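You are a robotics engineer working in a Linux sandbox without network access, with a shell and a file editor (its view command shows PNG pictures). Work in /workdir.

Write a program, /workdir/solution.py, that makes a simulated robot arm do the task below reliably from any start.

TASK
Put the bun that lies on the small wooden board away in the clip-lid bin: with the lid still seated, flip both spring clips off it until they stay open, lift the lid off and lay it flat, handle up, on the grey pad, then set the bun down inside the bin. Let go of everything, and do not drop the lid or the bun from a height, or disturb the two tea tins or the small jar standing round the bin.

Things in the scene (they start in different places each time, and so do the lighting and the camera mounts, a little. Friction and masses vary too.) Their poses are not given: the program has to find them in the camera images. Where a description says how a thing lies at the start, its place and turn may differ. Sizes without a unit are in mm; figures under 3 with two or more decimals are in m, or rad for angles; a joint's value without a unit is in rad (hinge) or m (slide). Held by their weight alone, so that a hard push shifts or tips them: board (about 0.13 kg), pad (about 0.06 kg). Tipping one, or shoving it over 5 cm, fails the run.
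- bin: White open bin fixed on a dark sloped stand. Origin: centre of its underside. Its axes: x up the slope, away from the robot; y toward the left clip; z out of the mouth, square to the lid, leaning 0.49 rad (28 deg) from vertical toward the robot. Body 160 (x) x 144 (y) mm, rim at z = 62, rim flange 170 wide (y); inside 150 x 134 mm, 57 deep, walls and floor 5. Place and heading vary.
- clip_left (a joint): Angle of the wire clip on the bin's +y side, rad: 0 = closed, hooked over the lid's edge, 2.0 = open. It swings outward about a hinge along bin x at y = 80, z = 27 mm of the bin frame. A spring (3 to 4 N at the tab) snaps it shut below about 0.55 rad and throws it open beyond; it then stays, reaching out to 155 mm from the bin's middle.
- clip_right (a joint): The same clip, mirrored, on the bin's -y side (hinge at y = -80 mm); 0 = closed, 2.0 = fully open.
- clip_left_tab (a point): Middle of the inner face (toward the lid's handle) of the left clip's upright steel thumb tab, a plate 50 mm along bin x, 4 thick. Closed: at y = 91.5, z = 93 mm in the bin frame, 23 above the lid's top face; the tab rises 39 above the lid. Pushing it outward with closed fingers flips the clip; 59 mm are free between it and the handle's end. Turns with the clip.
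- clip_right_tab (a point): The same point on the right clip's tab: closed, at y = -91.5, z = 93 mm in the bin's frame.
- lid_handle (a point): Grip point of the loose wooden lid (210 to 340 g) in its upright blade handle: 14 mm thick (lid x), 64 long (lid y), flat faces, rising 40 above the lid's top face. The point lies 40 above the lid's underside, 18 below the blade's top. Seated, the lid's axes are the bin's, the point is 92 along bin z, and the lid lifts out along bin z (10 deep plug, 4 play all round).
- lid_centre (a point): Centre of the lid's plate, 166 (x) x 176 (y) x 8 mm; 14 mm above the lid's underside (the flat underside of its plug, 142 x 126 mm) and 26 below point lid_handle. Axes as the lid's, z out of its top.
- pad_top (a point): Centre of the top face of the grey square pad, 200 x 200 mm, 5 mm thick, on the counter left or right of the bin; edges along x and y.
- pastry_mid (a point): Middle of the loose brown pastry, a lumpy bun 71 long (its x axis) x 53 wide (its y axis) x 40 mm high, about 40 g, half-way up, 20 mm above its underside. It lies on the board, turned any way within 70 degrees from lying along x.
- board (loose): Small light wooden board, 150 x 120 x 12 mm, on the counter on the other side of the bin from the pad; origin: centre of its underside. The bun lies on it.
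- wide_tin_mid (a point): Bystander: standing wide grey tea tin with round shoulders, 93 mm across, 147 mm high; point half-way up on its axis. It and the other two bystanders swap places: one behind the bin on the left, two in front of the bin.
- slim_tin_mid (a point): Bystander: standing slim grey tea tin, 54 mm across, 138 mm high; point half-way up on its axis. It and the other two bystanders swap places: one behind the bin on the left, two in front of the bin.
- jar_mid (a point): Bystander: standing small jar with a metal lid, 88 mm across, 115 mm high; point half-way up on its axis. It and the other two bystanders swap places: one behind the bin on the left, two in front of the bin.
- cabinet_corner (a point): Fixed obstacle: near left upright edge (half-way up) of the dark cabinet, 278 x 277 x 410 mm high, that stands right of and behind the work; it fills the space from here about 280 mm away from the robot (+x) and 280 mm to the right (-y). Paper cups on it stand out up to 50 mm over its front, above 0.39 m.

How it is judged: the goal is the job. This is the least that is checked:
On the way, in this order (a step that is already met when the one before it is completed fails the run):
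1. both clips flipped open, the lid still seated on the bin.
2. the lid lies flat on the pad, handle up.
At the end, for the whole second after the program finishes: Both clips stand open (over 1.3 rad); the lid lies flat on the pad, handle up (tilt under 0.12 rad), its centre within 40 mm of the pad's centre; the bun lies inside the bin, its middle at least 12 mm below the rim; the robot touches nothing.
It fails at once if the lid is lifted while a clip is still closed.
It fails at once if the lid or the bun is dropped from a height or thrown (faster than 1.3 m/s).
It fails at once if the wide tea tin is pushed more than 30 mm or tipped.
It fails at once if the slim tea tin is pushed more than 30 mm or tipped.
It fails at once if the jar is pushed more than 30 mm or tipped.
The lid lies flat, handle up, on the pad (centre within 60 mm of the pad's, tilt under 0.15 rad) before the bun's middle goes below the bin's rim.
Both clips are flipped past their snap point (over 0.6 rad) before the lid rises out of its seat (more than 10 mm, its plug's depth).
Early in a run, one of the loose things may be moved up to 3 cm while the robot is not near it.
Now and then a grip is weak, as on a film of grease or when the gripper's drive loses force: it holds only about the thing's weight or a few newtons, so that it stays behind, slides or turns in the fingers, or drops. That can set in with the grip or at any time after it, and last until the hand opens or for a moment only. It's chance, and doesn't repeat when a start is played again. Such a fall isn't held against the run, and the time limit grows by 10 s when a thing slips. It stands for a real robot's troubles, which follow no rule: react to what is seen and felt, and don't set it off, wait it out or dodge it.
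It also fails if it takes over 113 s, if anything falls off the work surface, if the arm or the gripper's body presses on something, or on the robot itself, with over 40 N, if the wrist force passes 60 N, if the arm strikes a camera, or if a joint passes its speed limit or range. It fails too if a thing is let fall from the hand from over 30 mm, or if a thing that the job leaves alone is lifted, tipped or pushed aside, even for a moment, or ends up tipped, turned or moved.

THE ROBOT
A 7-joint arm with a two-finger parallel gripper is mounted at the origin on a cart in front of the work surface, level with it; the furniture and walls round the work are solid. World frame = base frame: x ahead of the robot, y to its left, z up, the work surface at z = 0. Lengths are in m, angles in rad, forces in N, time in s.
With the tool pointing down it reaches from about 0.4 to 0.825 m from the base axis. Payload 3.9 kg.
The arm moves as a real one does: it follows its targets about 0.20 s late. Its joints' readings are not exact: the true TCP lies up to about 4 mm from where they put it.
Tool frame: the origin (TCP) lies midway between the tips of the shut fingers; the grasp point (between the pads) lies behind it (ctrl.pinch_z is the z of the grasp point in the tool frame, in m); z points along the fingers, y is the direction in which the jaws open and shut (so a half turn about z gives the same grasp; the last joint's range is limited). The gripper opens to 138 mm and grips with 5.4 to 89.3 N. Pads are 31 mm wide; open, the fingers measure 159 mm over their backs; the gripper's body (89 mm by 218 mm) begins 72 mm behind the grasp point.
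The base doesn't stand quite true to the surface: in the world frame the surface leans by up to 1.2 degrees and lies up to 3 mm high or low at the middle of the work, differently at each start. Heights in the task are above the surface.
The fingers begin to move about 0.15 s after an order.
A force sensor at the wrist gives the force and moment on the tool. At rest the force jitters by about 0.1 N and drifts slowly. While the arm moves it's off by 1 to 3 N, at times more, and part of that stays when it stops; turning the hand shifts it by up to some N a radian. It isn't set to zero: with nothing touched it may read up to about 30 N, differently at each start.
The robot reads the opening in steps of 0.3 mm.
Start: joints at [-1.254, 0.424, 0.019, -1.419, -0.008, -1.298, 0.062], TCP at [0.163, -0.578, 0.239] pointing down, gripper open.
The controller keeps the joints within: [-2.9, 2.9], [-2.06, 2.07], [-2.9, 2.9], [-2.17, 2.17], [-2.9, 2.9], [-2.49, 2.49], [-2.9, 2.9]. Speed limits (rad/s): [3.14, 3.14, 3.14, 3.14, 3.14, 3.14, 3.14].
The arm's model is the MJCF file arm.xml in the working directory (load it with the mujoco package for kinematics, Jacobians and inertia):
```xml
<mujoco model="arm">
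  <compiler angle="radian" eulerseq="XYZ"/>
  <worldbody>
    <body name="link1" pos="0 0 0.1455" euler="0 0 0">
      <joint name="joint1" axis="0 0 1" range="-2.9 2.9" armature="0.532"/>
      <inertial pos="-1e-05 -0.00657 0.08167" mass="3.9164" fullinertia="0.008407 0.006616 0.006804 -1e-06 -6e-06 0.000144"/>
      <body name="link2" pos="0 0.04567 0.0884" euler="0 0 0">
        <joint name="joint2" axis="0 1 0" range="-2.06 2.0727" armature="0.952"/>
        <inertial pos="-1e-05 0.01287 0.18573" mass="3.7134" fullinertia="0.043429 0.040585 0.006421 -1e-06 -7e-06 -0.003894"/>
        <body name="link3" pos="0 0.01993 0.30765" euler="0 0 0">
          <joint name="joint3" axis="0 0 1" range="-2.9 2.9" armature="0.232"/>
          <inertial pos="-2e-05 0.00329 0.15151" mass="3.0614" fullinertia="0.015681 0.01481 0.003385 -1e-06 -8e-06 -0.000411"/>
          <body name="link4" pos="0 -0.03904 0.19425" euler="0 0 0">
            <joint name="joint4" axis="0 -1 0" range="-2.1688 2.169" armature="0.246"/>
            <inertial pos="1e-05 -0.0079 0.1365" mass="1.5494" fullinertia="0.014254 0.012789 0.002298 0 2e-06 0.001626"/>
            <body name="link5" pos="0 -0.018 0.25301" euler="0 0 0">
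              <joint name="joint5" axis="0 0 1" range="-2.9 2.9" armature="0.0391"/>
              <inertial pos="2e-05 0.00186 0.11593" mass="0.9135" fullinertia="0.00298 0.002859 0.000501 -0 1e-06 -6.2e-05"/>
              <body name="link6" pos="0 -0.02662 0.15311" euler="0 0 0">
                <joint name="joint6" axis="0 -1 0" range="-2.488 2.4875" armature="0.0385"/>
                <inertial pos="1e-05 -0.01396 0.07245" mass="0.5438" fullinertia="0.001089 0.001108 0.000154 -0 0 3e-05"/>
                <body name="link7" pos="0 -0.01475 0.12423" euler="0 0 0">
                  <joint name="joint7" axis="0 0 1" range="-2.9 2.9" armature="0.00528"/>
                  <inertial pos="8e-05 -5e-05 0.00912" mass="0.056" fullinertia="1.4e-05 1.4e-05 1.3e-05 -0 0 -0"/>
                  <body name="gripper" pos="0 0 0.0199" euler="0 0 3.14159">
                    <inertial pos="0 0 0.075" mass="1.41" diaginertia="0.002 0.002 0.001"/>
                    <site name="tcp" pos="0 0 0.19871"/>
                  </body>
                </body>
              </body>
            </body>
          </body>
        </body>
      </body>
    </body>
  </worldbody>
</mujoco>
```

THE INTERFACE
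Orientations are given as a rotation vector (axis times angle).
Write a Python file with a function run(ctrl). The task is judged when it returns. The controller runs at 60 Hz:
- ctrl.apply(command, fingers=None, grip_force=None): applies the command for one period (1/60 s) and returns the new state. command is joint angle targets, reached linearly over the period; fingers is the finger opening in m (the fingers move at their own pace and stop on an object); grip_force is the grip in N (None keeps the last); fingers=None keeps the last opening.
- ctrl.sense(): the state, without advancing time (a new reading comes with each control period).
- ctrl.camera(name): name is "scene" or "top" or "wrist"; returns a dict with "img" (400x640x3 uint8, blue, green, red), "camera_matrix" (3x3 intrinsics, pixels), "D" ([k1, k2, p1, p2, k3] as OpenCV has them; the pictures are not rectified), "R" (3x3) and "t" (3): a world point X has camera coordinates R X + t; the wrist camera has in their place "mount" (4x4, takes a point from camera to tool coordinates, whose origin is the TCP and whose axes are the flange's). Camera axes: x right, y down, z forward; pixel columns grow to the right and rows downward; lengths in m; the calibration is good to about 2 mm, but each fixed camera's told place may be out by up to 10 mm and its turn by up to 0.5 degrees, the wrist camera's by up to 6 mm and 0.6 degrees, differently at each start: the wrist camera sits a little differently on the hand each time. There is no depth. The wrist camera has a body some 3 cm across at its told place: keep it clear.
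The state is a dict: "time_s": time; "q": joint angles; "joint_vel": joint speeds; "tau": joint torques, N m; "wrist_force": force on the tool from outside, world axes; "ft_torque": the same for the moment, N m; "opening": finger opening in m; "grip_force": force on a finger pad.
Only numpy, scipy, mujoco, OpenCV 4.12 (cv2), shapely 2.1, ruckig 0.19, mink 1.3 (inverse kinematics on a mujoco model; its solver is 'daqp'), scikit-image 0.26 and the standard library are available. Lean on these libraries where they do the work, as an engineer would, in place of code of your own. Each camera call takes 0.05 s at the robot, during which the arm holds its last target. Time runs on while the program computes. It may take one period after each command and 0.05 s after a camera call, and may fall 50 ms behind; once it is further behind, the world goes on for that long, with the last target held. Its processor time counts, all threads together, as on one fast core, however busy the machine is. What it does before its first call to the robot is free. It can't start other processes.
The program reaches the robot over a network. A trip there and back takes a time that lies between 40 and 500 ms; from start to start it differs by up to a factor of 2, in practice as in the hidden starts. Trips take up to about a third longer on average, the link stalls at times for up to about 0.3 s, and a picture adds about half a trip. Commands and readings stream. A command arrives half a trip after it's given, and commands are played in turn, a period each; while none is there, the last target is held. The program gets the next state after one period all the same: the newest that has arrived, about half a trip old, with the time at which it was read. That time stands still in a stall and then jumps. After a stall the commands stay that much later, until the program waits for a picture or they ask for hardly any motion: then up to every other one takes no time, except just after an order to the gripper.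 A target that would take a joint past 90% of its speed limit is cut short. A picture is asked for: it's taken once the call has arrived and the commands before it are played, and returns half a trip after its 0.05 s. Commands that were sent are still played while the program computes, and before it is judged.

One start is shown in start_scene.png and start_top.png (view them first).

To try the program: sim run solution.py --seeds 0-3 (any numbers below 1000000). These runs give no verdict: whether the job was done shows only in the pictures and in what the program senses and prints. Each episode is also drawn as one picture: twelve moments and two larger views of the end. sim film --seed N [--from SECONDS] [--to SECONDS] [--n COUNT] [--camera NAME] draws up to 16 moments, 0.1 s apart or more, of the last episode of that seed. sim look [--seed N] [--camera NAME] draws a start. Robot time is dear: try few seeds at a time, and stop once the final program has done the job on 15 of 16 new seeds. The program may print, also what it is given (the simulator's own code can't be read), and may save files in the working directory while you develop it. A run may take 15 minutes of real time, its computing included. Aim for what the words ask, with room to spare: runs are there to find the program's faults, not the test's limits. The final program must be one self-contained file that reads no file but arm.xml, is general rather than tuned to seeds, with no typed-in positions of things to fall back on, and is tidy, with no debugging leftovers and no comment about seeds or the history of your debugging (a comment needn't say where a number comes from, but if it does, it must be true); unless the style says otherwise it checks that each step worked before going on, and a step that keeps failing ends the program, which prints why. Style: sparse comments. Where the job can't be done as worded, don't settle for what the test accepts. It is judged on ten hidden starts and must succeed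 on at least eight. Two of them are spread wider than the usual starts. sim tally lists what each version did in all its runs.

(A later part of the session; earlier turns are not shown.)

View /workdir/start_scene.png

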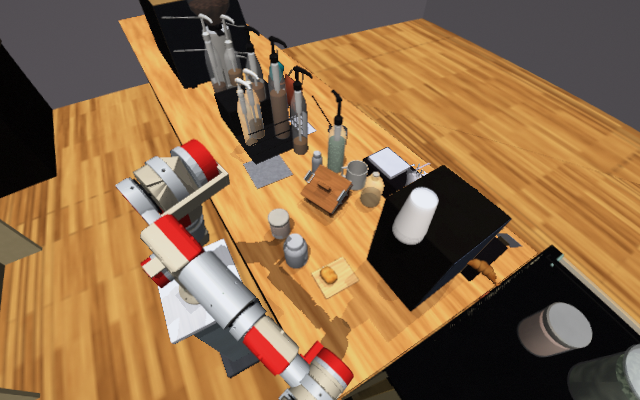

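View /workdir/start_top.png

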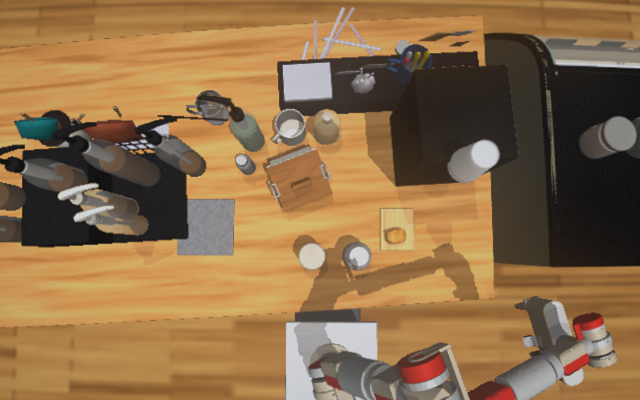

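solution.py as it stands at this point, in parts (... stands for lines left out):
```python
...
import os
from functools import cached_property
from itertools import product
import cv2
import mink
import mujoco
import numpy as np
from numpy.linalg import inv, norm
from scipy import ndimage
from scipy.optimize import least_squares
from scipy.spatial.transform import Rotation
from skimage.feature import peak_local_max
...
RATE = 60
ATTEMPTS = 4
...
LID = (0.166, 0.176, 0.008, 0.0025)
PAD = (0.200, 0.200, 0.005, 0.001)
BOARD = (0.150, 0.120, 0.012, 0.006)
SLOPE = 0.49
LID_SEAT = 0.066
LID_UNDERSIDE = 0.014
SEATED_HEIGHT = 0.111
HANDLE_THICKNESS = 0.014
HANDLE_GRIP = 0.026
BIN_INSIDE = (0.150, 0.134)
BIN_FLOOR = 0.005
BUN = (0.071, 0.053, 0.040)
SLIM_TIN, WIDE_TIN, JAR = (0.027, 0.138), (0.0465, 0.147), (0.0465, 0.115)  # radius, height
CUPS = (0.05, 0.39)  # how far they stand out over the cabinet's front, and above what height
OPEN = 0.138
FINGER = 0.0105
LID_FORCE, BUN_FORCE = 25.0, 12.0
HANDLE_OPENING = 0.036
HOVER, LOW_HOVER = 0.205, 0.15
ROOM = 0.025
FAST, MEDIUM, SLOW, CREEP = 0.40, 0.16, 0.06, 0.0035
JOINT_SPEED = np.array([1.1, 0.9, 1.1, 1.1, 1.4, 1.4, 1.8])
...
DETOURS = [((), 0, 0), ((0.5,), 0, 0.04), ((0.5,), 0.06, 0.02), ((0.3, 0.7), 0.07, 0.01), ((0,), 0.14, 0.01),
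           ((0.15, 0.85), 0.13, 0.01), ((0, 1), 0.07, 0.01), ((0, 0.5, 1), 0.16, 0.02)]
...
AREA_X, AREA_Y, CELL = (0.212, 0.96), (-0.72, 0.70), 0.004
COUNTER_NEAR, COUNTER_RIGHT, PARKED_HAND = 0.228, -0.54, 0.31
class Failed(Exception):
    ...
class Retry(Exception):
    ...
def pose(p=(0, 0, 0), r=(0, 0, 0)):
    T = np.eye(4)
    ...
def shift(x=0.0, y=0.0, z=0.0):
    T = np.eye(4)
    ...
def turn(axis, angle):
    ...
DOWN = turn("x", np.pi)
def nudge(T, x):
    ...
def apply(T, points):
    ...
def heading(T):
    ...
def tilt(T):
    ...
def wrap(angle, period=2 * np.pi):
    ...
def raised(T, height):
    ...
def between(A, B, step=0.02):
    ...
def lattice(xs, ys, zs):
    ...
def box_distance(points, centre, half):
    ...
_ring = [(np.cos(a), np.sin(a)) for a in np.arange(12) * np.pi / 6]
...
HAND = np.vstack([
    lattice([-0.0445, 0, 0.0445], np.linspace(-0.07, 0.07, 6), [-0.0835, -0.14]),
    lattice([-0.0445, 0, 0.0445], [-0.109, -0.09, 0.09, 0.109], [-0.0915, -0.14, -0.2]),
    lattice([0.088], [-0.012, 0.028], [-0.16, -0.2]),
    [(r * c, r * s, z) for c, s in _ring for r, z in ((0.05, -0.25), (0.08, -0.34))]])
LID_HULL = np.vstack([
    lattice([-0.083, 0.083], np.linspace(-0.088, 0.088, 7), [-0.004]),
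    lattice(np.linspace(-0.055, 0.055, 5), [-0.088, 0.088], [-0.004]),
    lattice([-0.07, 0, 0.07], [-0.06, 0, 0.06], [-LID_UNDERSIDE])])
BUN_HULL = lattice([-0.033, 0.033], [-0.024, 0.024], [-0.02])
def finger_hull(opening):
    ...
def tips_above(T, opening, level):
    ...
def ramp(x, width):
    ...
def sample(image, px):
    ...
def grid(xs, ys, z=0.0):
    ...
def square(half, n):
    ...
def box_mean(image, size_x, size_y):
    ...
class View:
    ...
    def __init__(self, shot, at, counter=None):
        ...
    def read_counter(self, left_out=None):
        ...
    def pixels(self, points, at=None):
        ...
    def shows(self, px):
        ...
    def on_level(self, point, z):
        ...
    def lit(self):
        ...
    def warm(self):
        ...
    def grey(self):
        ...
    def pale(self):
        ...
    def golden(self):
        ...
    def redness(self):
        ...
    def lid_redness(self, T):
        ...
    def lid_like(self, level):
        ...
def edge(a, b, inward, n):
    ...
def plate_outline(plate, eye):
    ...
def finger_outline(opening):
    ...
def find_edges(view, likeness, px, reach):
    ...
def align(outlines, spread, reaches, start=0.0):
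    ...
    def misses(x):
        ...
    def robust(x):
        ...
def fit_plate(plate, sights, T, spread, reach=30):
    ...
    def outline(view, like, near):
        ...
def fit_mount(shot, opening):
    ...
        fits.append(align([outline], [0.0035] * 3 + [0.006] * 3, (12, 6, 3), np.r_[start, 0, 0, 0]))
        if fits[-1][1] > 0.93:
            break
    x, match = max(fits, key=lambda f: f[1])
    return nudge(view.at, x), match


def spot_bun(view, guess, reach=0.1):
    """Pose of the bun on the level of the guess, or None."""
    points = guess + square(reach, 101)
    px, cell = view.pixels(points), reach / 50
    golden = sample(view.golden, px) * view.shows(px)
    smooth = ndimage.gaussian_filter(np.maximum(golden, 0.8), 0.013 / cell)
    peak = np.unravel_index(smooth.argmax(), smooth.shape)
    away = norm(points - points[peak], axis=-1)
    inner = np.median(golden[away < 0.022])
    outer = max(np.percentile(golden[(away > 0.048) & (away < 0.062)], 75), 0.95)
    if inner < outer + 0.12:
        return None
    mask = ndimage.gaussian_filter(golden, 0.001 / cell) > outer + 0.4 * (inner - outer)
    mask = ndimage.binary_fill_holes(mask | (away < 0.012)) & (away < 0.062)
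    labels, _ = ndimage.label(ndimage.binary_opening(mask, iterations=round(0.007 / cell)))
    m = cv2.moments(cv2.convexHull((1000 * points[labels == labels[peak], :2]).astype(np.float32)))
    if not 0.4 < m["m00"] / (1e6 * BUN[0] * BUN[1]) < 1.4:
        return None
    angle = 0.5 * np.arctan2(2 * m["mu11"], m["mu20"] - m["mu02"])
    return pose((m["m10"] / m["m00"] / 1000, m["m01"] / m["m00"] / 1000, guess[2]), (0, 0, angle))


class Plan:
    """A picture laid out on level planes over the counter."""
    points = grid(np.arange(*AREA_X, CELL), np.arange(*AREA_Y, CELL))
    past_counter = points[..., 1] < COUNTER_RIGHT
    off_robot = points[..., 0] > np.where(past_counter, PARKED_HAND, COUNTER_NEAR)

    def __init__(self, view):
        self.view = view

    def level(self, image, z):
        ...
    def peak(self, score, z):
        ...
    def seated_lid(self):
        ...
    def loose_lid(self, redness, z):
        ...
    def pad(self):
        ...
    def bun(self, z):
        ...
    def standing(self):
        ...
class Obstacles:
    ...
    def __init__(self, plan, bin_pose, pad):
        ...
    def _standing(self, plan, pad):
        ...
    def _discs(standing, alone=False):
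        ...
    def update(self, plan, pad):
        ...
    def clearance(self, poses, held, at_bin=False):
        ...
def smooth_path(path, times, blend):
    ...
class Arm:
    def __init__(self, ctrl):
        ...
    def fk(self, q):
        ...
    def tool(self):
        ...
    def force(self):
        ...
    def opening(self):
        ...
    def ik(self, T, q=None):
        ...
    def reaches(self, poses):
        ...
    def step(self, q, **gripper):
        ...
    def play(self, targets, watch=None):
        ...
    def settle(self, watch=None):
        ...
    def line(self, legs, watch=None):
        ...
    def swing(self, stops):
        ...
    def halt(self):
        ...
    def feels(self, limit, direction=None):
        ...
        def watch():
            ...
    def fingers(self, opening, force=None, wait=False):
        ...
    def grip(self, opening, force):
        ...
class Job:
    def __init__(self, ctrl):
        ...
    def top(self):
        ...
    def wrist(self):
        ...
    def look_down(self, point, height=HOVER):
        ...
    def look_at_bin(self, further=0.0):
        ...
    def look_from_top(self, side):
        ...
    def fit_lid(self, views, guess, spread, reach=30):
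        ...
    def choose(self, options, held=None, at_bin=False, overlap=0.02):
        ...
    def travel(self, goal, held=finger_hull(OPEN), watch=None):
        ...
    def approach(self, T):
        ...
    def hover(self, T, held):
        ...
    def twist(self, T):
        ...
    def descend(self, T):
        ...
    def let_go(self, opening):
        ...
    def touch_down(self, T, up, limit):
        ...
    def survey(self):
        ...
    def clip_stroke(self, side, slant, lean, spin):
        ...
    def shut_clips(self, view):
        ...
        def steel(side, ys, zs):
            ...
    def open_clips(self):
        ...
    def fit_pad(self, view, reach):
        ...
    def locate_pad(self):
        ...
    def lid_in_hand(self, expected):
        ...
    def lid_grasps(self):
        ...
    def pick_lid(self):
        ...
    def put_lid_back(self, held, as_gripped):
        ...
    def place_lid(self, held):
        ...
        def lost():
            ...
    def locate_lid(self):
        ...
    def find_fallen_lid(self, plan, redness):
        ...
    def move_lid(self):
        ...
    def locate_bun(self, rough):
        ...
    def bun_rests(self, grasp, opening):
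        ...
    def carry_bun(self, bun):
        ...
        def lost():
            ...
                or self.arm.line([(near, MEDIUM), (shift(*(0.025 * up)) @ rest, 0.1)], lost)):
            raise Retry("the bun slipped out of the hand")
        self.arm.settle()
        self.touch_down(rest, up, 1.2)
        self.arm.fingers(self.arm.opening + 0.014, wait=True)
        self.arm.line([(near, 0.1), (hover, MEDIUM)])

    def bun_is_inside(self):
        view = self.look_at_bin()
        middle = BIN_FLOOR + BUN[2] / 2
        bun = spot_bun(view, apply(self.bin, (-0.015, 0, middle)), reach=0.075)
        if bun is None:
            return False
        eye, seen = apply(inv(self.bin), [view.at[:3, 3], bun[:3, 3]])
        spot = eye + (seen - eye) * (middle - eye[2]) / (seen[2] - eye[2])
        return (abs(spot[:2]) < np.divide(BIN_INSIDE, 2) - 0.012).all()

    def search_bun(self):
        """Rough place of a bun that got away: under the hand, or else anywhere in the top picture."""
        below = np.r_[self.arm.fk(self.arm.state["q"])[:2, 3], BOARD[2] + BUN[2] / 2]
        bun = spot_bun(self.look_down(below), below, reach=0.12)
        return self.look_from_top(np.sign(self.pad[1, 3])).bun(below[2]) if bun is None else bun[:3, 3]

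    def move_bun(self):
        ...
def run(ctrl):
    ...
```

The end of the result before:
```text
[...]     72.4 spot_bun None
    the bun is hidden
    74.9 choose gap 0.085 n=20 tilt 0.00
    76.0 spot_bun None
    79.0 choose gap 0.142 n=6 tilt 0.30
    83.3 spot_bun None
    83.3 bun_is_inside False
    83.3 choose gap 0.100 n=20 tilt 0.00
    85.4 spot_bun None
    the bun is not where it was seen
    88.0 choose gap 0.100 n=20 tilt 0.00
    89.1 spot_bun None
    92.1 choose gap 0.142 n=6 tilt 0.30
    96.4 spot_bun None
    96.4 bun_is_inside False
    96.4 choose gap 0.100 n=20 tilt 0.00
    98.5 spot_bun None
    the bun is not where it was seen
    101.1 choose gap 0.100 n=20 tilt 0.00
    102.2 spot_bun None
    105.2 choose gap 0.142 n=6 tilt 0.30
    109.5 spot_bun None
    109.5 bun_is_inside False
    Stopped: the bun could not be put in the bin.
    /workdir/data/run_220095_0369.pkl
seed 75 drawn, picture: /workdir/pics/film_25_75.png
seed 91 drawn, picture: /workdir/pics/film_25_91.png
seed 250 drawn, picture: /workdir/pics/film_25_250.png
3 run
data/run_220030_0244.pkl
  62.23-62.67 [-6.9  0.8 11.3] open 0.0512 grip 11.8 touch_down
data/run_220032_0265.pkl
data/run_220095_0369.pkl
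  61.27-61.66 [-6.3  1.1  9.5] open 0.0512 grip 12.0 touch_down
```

```bash
cd /workdir && python - <<'E'
import pickle,glob,cv2,numpy as np
log,shots,ev=pickle.load(open(glob.glob('data/run_*0369.pkl')[0],'rb'))
print([(i,n,round(s['time_s'],1)) for i,(n,r,s) in enumerate(shots)])
ims=[r['img'] for n,r,s in shots if 44<s['time_s']<85][:6]
cv2.imwrite('data/m.png',np.vstack([np.hstack(ims[i:i+2]) for i in (0,2,4)]))
E
```

View /workdir/data/m.png

```text
[(0, 'top', 0.3), (1, 'wrist', 0.7), (2, 'wrist', 4.9), (3, 'wrist', 17.6), (4, 'wrist', 20.0), (5, 'top', 20.4), (6, 'wrist', 23.6), (7, 'wrist', 29.0), (8, 'wrist', 33.9), (9, 'wrist', 41.9), (10, 'top', 42.3), (11, 'wrist', 46.0), (12, 'wrist', 65.4), (13, 'wrist', 67.4), (14, 'wrist', 69.4), (15, 'wrist', 72.4), (16, 'wrist', 76.0), (17, 'top', 78.9), (18, 'wrist', 83.3), (19, 'wrist', 85.4), (20, 'wrist', 89.1), (21, 'top', 92.0), (22, 'wrist', 96.4), (23, 'wrist', 98.5), (24, 'wrist', 102.2), (25, 'top', 105.1), (26, 'wrist', 109.5)]
```

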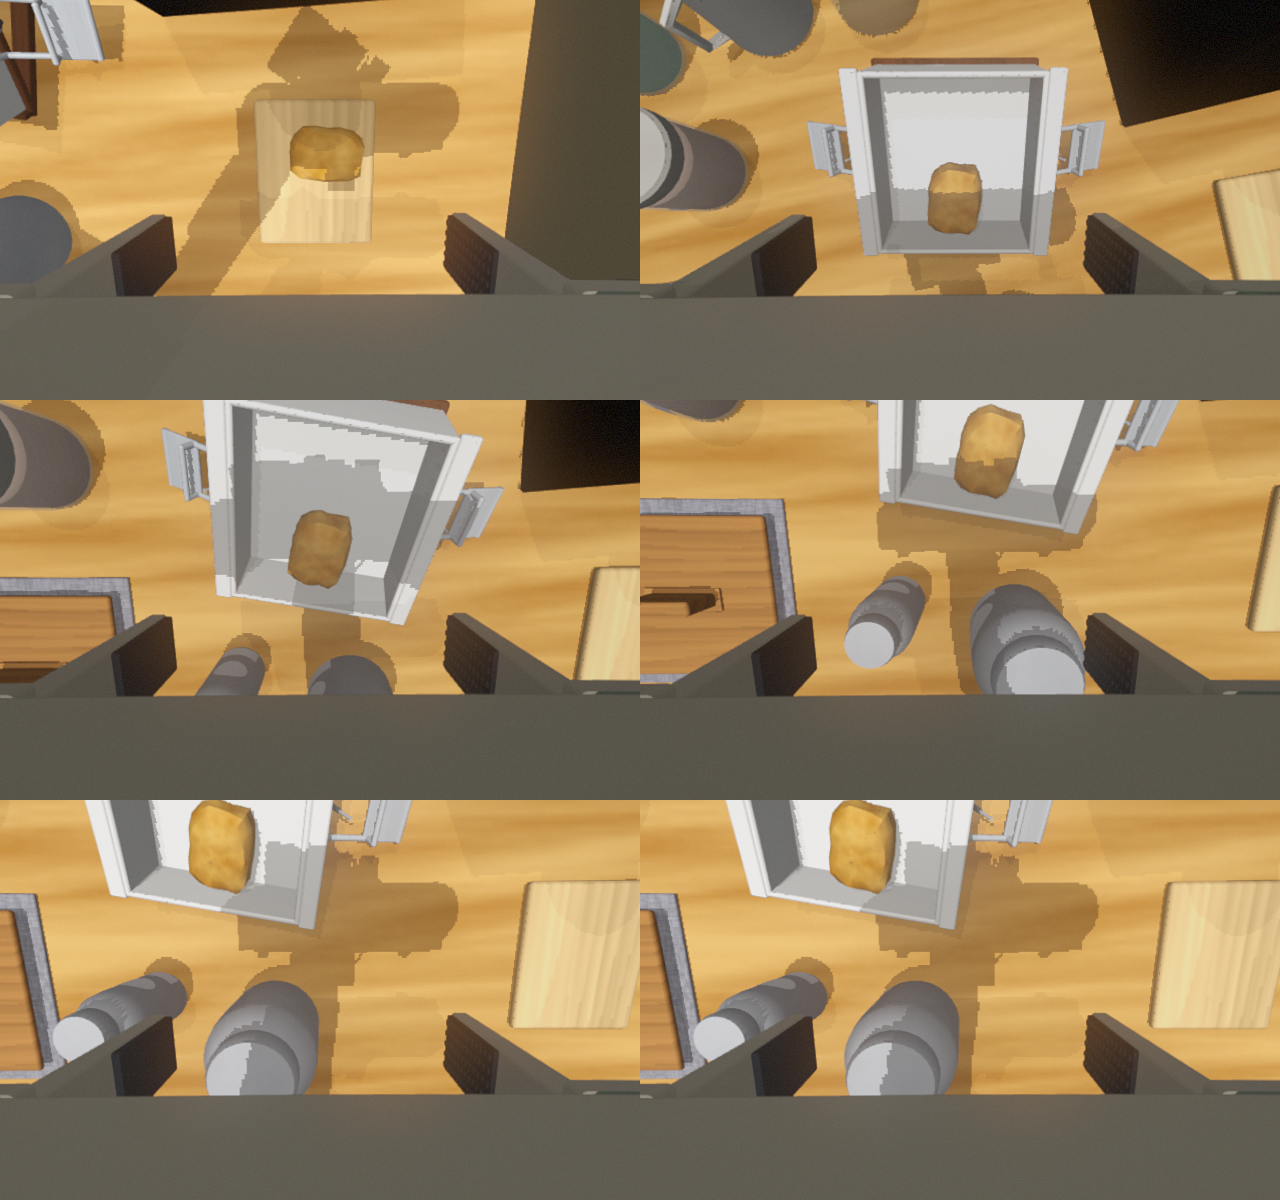

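```bash
cd /workdir && ls data | head -50; cat > dev/bunlev.py <<'E'
import sys,pickle,glob; sys.path.insert(0,'.')
from solution import *
np.set_printoptions(precision=2,suppress=True,linewidth=200)
# bun warmth relative to the counter in the start pictures
c0=pickle.load(open(glob.glob('data/probe_*')[0],'rb'))
out=[]
for i in range(3,112):
    sh=dict(c0['top'],img=cv2.imread(f'pics/look_{i}.png')); T=np.eye(4); T[:3,:3],T[:3,3]=sh['R'],sh['t']
    v=View(sh,inv(T)).read_counter(); p=Plan(v); b=p.bun(.032)
    px=v.pixels(b+square(.012,7)); 
    out.append((np.median(sample(v.golden,px)),i,v.counter['warmth'],np.median(sample(v.light,px))/v.counter['light']))
print(np.array(sorted(out))[[0,1,2,3,4,5,6,10,20,50,80,-1]])
for f in glob.glob('data/run_*.pkl'):
    log,shots,ev=pickle.load(open(f,'rb')); print(f)
    cnt=View(shots[2][1],np.eye(4)).read_counter().counter; print(cnt)
    ims=[]
    for n,r,s in shots[11:15]:
        v=View(r,np.eye(4),cnt); print(n,View(r,np.eye(4)).read_counter().counter)
        ims.append(np.hstack([r['img'][:300],cv2.applyColorMap(np.clip((v.golden[:300]-.5)*255,0,255).astype('u1'),cv2.COLORMAP_TURBO)]))
    cv2.imwrite('data/g_%s.png'%f[-8:-4],np.vstack(ims))
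E
python dev/bunlev.py
```

View /workdir/data/g_0369.png

```text
col_2146727.pkl
col_2146732.pkl
col_2146734.pkl
col_2146741.pkl
k0.png
k1.png
k2.png
k3.png
m.png
m0.png
m1.png
m2.png
m3.png
mock.txt
mock1.txt
mock2.txt
o.png
o2.png
probe_2144104.pkl
run_220030_0244.pkl
run_220032_0265.pkl
run_220095_0369.pkl
[[ 1.17 72.    0.54  1.03]
 [ 1.21 24.    0.55  0.76]
 [ 1.21 21.    0.51  1.02]
 [ 1.21 57.    0.53  0.72]
 [ 1.23 63.    0.54  0.73]
 [ 1.25 22.    0.53  1.06]
 [ 1.25 93.    0.55  1.05]
 [ 1.26 53.    0.54  0.91]
 [ 1.27 91.    0.51  1.05]
 [ 1.29  3.    0.55  1.03]
 [ 1.31 56.    0.55  1.03]
 [ 1.36  9.    0.56  1.1 ]]
data/run_220095_0369.pkl
{'hue': np.float32(0.6134218), 'warmth': np.float32(0.51610494), 'light': np.float32(175.83101)}
wrist {'hue': np.float32(0.6141135), 'warmth': np.float32(0.56099856), 'light': np.float32(169.14462)}
wrist {'hue': np.float32(0.6012627), 'warmth': np.float32(0.5628829), 'light': np.float32(152.7002)}
wrist {'hue': np.float32(0.60256255), 'warmth': np.float32(0.5543604), 'light': np.float32(155.76602)}
wrist {'hue': np.float32(0.6002012), 'warmth': np.float32(0.5581982), 'light': np.float32(154.35934)}
data/run_220030_0244.pkl
{'hue': np.float32(0.5948943), 'warmth': np.float32(0.53391945), 'light': np.float32(166.6081)}
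wrist {'hue': np.float32(0.59858745), 'warmth': np.float32(0.57685685), 'light': np.float32(160.91174)}
wrist {'hue': np.float32(0.58808976), 'warmth': np.float32(0.56865436), 'light': np.float32(149.25665)}
data/run_220032_0265.pkl
{'hue': np.float32(0.5782194), 'warmth': np.float32(0.52930105), 'light': np.float32(153.48082)}
wrist {'hue': np.float32(0.6050127), 'warmth': np.float32(0.57362485), 'light': np.float32(165.75928)}
wrist {'hue': np.float32(0.58796406), 'warmth': np.float32(0.5788835), 'light': np.float32(143.7324)}
```

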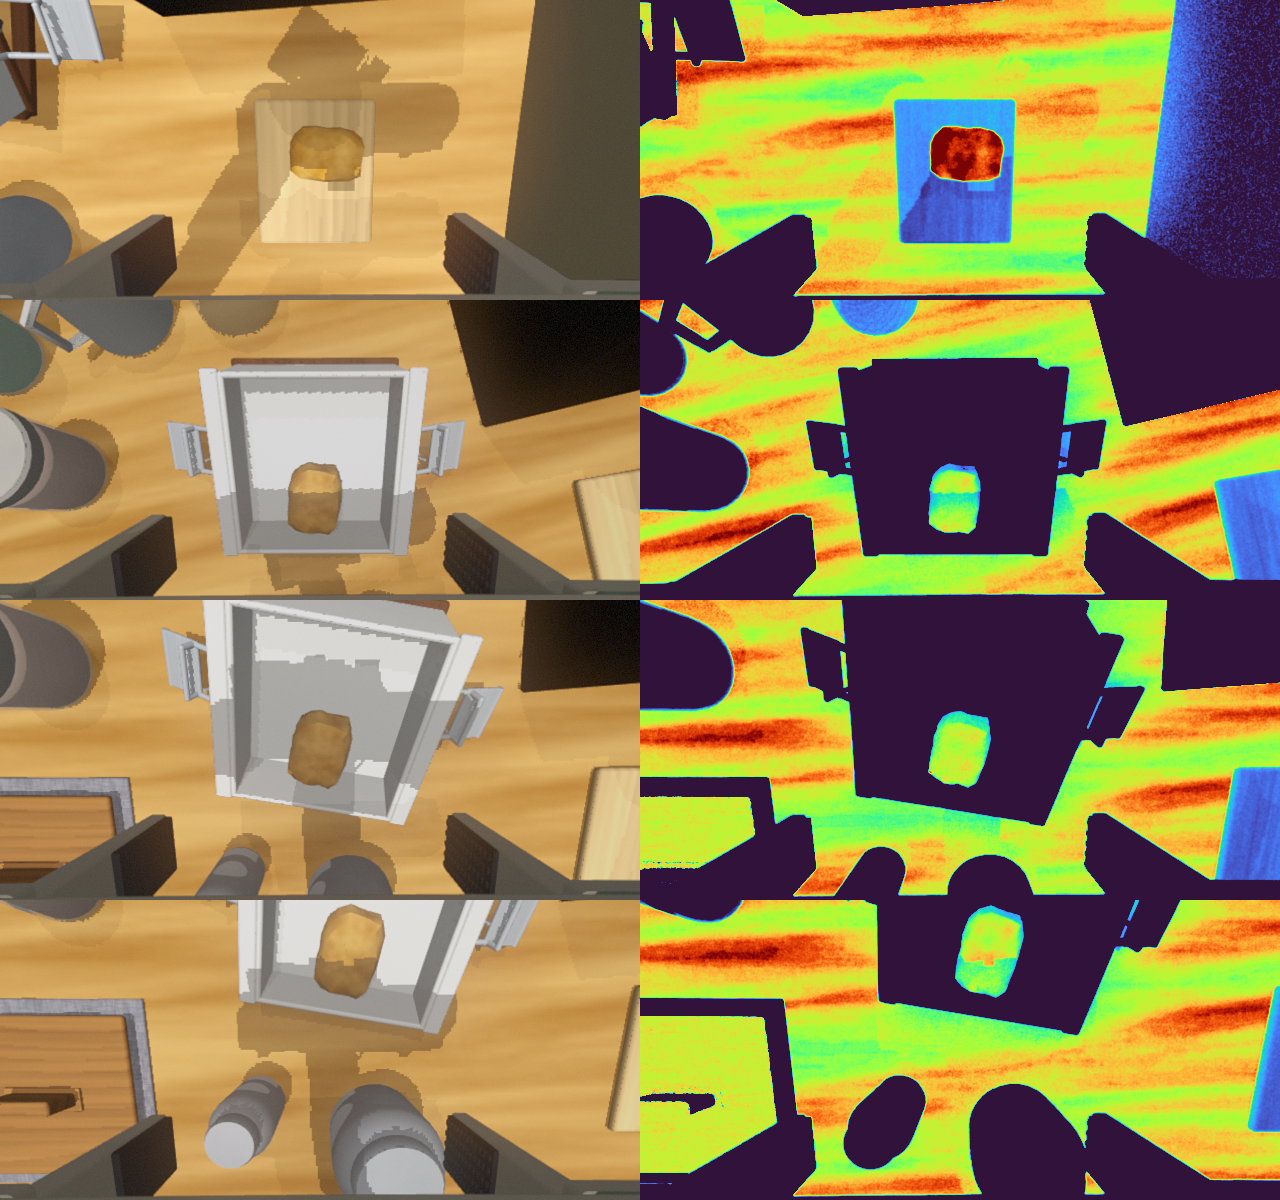

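```bash
cd /workdir && python - <<'E'
exec(open('dev/ed.py').read())
rep("    def bun_is_inside(self):","    def search_bun",'''    def bun_is_inside(self):
        """Whether something brown and as big as the bun hides the bin's white floor."""
        view = self.look_at_bin()
        inside = grid(*[np.arange(CELL - side / 2, side / 2, CELL) for side in BIN_INSIDE], BIN_FLOOR + BUN[2] / 2)
        brown = inside[sample(view.warm * view.lit, view.pixels(apply(self.bin, inside))) > 0.55]
        return 0.5 < len(brown) * CELL ** 2 / (BUN[0] * BUN[1]) < 1.6

''')
save()
E
cat > dev/buntest.py <<'E'
import sys,pickle,glob; sys.path.insert(0,'.')
from solution import *
import inspect,solution as S
src=inspect.getsource(spot_bun).replace("    if inner <","    print('   inner %.2f outer %.2f'%(inner,outer),end=' ')\n    if inner <").replace("    m = cv2.mom","    blob=labels==labels[peak]; d=(ndimage.distance_transform_edt(blob)-ndimage.distance_transform_edt(~blob))*cell; print('step %.2f'%(np.median(golden[(d>0)&(d<.005)])-np.median(golden[(d<0)&(d>-.005)])),end=' ')\n    m = cv2.mom").replace("    angle =","    print('area %.2f elong %.2f'%(m['m00']/(1e6*BUN[0]*BUN[1]),np.sqrt(np.divide(*np.linalg.eigvalsh([[m['mu20'],m['mu11']],[m['mu11'],m['mu02']]])[::-1]))),end=' ')\n    angle =")
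exec(src)
class C:
    def sense(s): return dict(q=np.zeros(7))
arm=Arm(C())
for f in glob.glob('data/run_*.pkl'):
    log,shots,ev=pickle.load(open(f,'rb')); print(f)
    cnt=View(shots[2][1],np.eye(4)).read_counter().counter; mount,_=fit_mount(shots[2][1],.138)
    for i,(n,r,s) in enumerate(shots):
        if n!='wrist' or i<9: continue
        T=arm.fk(s['q']); v=View(r,T@mount,cnt); v.last_row=280
        print(i,end=''); b=spot_bun(v,np.r_[T[:2,3],.032],.12); print(b is not None and b[:2,3].round(3))
E
python dev/buntest.py
```

```text
data/run_220095_0369.pkl
9   inner 1.21 outer 1.03 step 0.11 False
11   inner 1.46 outer 0.95 step 0.69 area 0.79 elong 1.35 [ 0.507 -0.383]
12   inner 1.12 outer 0.97 step 0.06 False
13   inner 1.15 outer 0.95 step 0.09 area 0.83 elong 1.61 [ 0.471 -0.001]
14   inner 1.26 outer 1.20 False
15   inner 1.43 outer 0.95 step 0.67 False
16   inner 1.43 outer 0.95 step 0.67 False
18   inner 1.15 outer 0.95 step 0.24 area 0.49 elong 1.54 [ 0.501 -0.121]
19   inner 1.04 outer 0.96 False
20   inner 1.04 outer 0.96 False
22   inner 1.15 outer 0.95 step 0.21 area 0.50 elong 1.54 [ 0.502 -0.121]
23   inner 1.04 outer 0.96 False
24   inner 1.04 outer 0.95 False
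26   inner 1.15 outer 0.95 step 0.16 area 0.49 elong 1.60 [ 0.502 -0.121]
data/run_220030_0244.pkl
9   inner 1.15 outer 0.99 step 0.09 False
11   inner 1.38 outer 1.01 step 0.59 area 0.75 elong 1.35 [ 0.494 -0.339]
12   inner 1.28 outer 0.95 step 0.25 area 0.66 elong 1.22 [0.604 0.042]
data/run_220032_0265.pkl
9   inner 1.24 outer 1.07 step 0.15 False
11   inner 1.61 outer 1.09 step 0.90 area 0.76 elong 1.35 [ 0.51  -0.331]
12   inner 1.64 outer 0.95 step 1.43 area 0.83 elong 1.37 [0.618 0.   ]
```

```bash
cd /workdir && python - <<'E'
exec(open('dev/ed.py').read())
rep("def spot_bun(","class Plan:",'''def spot_bun(view, guess, reach=0.1):
    """Pose of the bun on the level of the guess, or None. Unlike the counter's grain it has a sharp outline."""
    points = guess + square(reach, 101)
    px, cell = view.pixels(points), reach / 50
    golden = sample(view.golden, px) * view.shows(px)
    core, round_it = (ndimage.gaussian_filter(np.maximum(golden, 0.65), s / cell) for s in (0.013, 0.035))
    bun, sharpest = None, 0.14
    for peak in map(tuple, peak_local_max(core - 0.7 * round_it, min_distance=10, num_peaks=5, exclude_border=False)):
        away = norm(points - points[peak], axis=-1)
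        inner = np.median(golden[away < 0.022])
        outer = max(np.percentile(golden[(away > 0.048) & (away < 0.062)], 75), min(inner - 0.3, 0.95))
        if inner < max(outer + 0.1, 0.9):
            continue
        mask = ndimage.gaussian_filter(golden, 0.001 / cell) > outer + 0.4 * (inner - outer)
        mask = ndimage.binary_fill_holes(mask | (away < 0.012)) & (away < 0.062)
        labels, _ = ndimage.label(ndimage.binary_opening(mask, iterations=round(0.007 / cell)) | (away < 0.005))
        blob = labels == labels[peak]
        border = cell * np.maximum(ndimage.distance_transform_edt(blob), ndimage.distance_transform_edt(~blob)) < 0.005
        sharp = np.median(golden[border & blob]) - np.median(golden[border & ~blob])
        m = cv2.moments(cv2.convexHull((1000 * points[blob, :2]).astype(np.float32)))
        if sharp > sharpest and 0.52 < m["m00"] / (1e6 * BUN[0] * BUN[1]) < 1.2:
            angle = 0.5 * np.arctan2(2 * m["mu11"], m["mu20"] - m["mu02"])
            bun, sharpest = pose((m["m10"] / m["m00"] / 1000, m["m01"] / m["m00"] / 1000, guess[2]), (0, 0, angle)), sharp
    return bun


''')
save()
E
cat > dev/buntest.py <<'E'
import sys,pickle,glob,time; sys.path.insert(0,'.'); sys.path.insert(0,'dev')
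from solution import *
import inspect,before_cup as O
np.set_printoptions(precision=3,suppress=True,linewidth=200)
LOG=[]
exec(inspect.getsource(spot_bun).replace("        if sharp > sharpest","        LOG.append('(%.2f %.2f s%.2f a%.2f)'%(inner,outer,sharp,m['m00']/(1e6*BUN[0]*BUN[1])))\n        if sharp > sharpest"))
class C:
    def sense(s): return dict(q=np.zeros(7))
arm=Arm(C())
for f in glob.glob('data/run_*.pkl'):
    log,shots,ev=pickle.load(open(f,'rb')); print(f)
    cnt=View(shots[2][1],np.eye(4)).read_counter().counter; mount,_=fit_mount(shots[2][1],.138)
    for i,(n,r,s) in enumerate(shots):
        if n!='wrist' or i<9: continue
        T=arm.fk(s['q']); v=View(r,T@mount,cnt); v.last_row=280
        LOG.clear(); t=time.process_time(); b=spot_bun(v,np.r_[T[:2,3],.032],.12); print(i,b is not None and b[:2,3].round(3),*LOG,'%.3f'%(time.process_time()-t))
c0=pickle.load(open(glob.glob('data/probe_*')[0],'rb'))
for i in range(3,112):
    sh=dict(c0['top'],img=cv2.imread(f'pics/look_{i}.png')); T=np.eye(4); T[:3,:3],T[:3,3]=sh['R'],sh['t']
    v=View(sh,inv(T)).read_counter(); p=Plan(v); g=p.bun(.032)+(.02,-.02,0)
    LOG.clear(); a=spot_bun(v,g); b=O.spot_bun(v,g)
    if a is None or norm(a[:2,3]-b[:2,3])>.0015 or abs(wrap(heading(a)-heading(b),np.pi))>.08: print(i,None if a is None else (a[:2,3]-b[:2,3],wrap(heading(a)-heading(b),np.pi)),*LOG)
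E
python dev/buntest.py
```

```text
data/run_220095_0369.pkl
9 False (1.21 1.03 s0.11 a0.26) 0.019
11 [ 0.507 -0.383] (1.47 0.95 s0.69 a0.79) (1.24 1.13 s0.12 a0.39) (1.21 1.08 s0.04 a0.66) (1.21 1.09 s0.06 a0.24) 0.027
12 [ 0.504 -0.116] (1.12 0.97 s0.06 a0.38) (1.15 0.85 s0.46 a0.56) (0.96 0.66 s0.40 a0.75) 0.024
13 [ 0.578 -0.026] (1.12 0.82 s0.82 a0.49) (1.15 0.94 s0.09 a0.84) (1.04 0.74 s0.37 a0.74) (1.14 0.97 s0.13 a0.12) 0.026
14 False (1.17 0.96 s0.12 a0.34) (1.17 1.04 s0.05 a1.03) (1.07 0.77 s0.08 a0.37) (1.13 1.01 s0.05 a0.63) 0.027
15 False (1.42 0.95 s0.67 a0.35) (1.14 1.00 s0.06 a0.63) (1.27 1.16 s0.04 a0.32) 0.025
16 False (1.42 0.95 s0.67 a0.37) (1.14 1.00 s0.05 a0.61) (1.26 1.16 s0.05 a0.23) 0.022
18 [ 0.581 -0.025] (1.15 0.85 s0.29 a0.59) (1.09 0.92 s0.36 a0.52) (0.95 0.65 s0.36 a0.74) 0.023
19 [ 0.576 -0.026] (1.03 0.73 s0.34 a0.38) (1.03 0.73 s0.21 a0.06) (1.04 0.86 s0.09 a0.66) (0.93 0.63 s0.41 a0.76) 0.024
20 [ 0.576 -0.026] (1.04 0.74 s0.31 a0.38) (1.03 0.73 s0.18 a0.06) (1.05 0.86 s0.09 a0.65) (0.93 0.63 s0.41 a0.75) 0.024
22 [ 0.582 -0.025] (1.15 0.86 s0.26 a0.59) (1.08 0.92 s0.07 a0.58) (0.95 0.65 s0.49 a0.76) 0.020
23 [ 0.576 -0.026] (1.04 0.74 s0.52 a0.38) (1.02 0.72 s0.12 a0.06) (1.04 0.86 s0.09 a0.67) (0.93 0.63 s0.43 a0.74) 0.026
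24 [ 0.576 -0.026] (1.04 0.74 s0.79 a0.43) (1.02 0.72 s0.39 a0.07) (1.04 0.86 s0.09 a0.66) (0.93 0.63 s0.44 a0.76) 0.024
26 [ 0.581 -0.025] (1.15 0.85 s0.28 a0.58) (1.09 0.93 s0.08 a0.41) (0.96 0.66 s0.38 a0.74) 0.026
data/run_220030_0244.pkl
9 False (1.12 0.96 s0.09 a0.21) (1.15 0.98 s0.09 a0.16) 0.020
11 [ 0.494 -0.339] (1.36 0.95 s0.60 a0.75) 0.016
12 [ 0.535 -0.062] (1.27 0.95 s0.25 a0.66) (1.02 0.72 s0.73 a0.81) 0.018
data/run_220032_0265.pkl
9 False (1.24 1.07 s0.15 a0.11) (1.15 1.02 s0.11 a0.14) (1.16 1.04 s0.11 a0.26) 0.028
11 [ 0.51  -0.331] (1.61 1.09 s0.90 a0.76) (1.22 1.10 s0.08 a0.42) 0.015
12 [0.618 0.   ] (1.62 0.95 s1.43 a0.83) (1.26 1.01 s0.12 a0.24) (1.19 0.89 s0.68 a0.69) (1.11 0.81 s0.52 a0.41) (1.12 0.82 s1.13 a0.95) 0.018
27 None (1.27 0.95 s0.15 a0.50) (0.94 0.81 s-0.01 a0.00)
```

```bash
cd /workdir && python - <<'E'
exec(open('dev/ed.py').read())
sub("sharp = np.median(golden[border & blob]) - np.median(golden[border & ~blob])","sharp = np.median(golden[border & blob]) - np.percentile(golden[border & ~blob], 85)")
sub("0.52 < m[","0.42 < m[")
sub("bun, sharpest = None, 0.14","bun, sharpest = None, 0.08")
save()
E
python dev/buntest.py
```

```text
data/run_220095_0369.pkl
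9 False (1.21 1.03 s0.04 a0.26) 0.019
11 [ 0.507 -0.383] (1.47 0.95 s0.40 a0.79) (1.24 1.13 s0.06 a0.39) (1.21 1.08 s0.02 a0.66) (1.21 1.09 s0.01 a0.24) 0.027
12 [ 0.581 -0.025] (1.12 0.97 s0.03 a0.38) (1.15 0.85 s0.03 a0.56) (0.96 0.66 s0.17 a0.75) 0.020
13 [ 0.578 -0.026] (1.12 0.82 s0.06 a0.49) (1.15 0.94 s0.05 a0.84) (1.04 0.74 s0.11 a0.74) (1.14 0.97 s-0.03 a0.12) 0.020
14 False (1.17 0.96 s-0.01 a0.34) (1.17 1.04 s0.01 a1.03) (1.07 0.77 s-0.02 a0.37) (1.13 1.01 s-0.02 a0.63) 0.027
15 False (1.42 0.95 s0.22 a0.35) (1.14 1.00 s-0.01 a0.63) (1.27 1.16 s0.01 a0.32) 0.023
16 False (1.42 0.95 s0.25 a0.37) (1.14 1.00 s-0.03 a0.61) (1.26 1.16 s0.01 a0.23) 0.022
18 [ 0.581 -0.025] (1.15 0.85 s0.04 a0.59) (1.09 0.92 s0.02 a0.52) (0.95 0.65 s0.16 a0.74) 0.023
19 [ 0.576 -0.026] (1.03 0.73 s0.08 a0.38) (1.03 0.73 s-0.02 a0.06) (1.04 0.86 s0.05 a0.66) (0.93 0.63 s0.09 a0.76) 0.027
20 [ 0.576 -0.026] (1.04 0.74 s0.08 a0.38) (1.03 0.73 s-0.02 a0.06) (1.05 0.86 s0.06 a0.65) (0.93 0.63 s0.09 a0.75) 0.030
22 [ 0.582 -0.025] (1.15 0.86 s0.04 a0.59) (1.08 0.92 s0.02 a0.58) (0.95 0.65 s0.18 a0.76) 0.022
23 False (1.04 0.74 s0.08 a0.38) (1.02 0.72 s-0.03 a0.06) (1.04 0.86 s0.05 a0.67) (0.93 0.63 s0.08 a0.74) 0.025
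24 [ 0.576 -0.026] (1.04 0.74 s0.06 a0.43) (1.02 0.72 s-0.00 a0.07) (1.04 0.86 s0.05 a0.66) (0.93 0.63 s0.09 a0.76) 0.026
26 [ 0.581 -0.025] (1.15 0.85 s0.04 a0.58) (1.09 0.93 s0.03 a0.41) (0.96 0.66 s0.16 a0.74) 0.023
data/run_220030_0244.pkl
9 False (1.12 0.96 s0.03 a0.21) (1.15 0.98 s0.02 a0.16) 0.018
11 [ 0.494 -0.339] (1.36 0.95 s0.33 a0.75) 0.019
12 [0.604 0.042] (1.27 0.95 s0.12 a0.66) (1.02 0.72 s0.02 a0.81) 0.020
data/run_220032_0265.pkl
9 False (1.24 1.07 s0.05 a0.11) (1.15 1.02 s-0.05 a0.14) (1.16 1.04 s0.01 a0.26) 0.021
11 [ 0.51  -0.331] (1.61 1.09 s0.46 a0.76) (1.22 1.10 s0.03 a0.42) 0.018
12 [0.618 0.   ] (1.62 0.95 s0.62 a0.83) (1.26 1.01 s0.04 a0.24) (1.19 0.89 s0.01 a0.69) (1.11 0.81 s-0.15 a0.41) (1.12 0.82 s0.03 a0.95) 0.025
```

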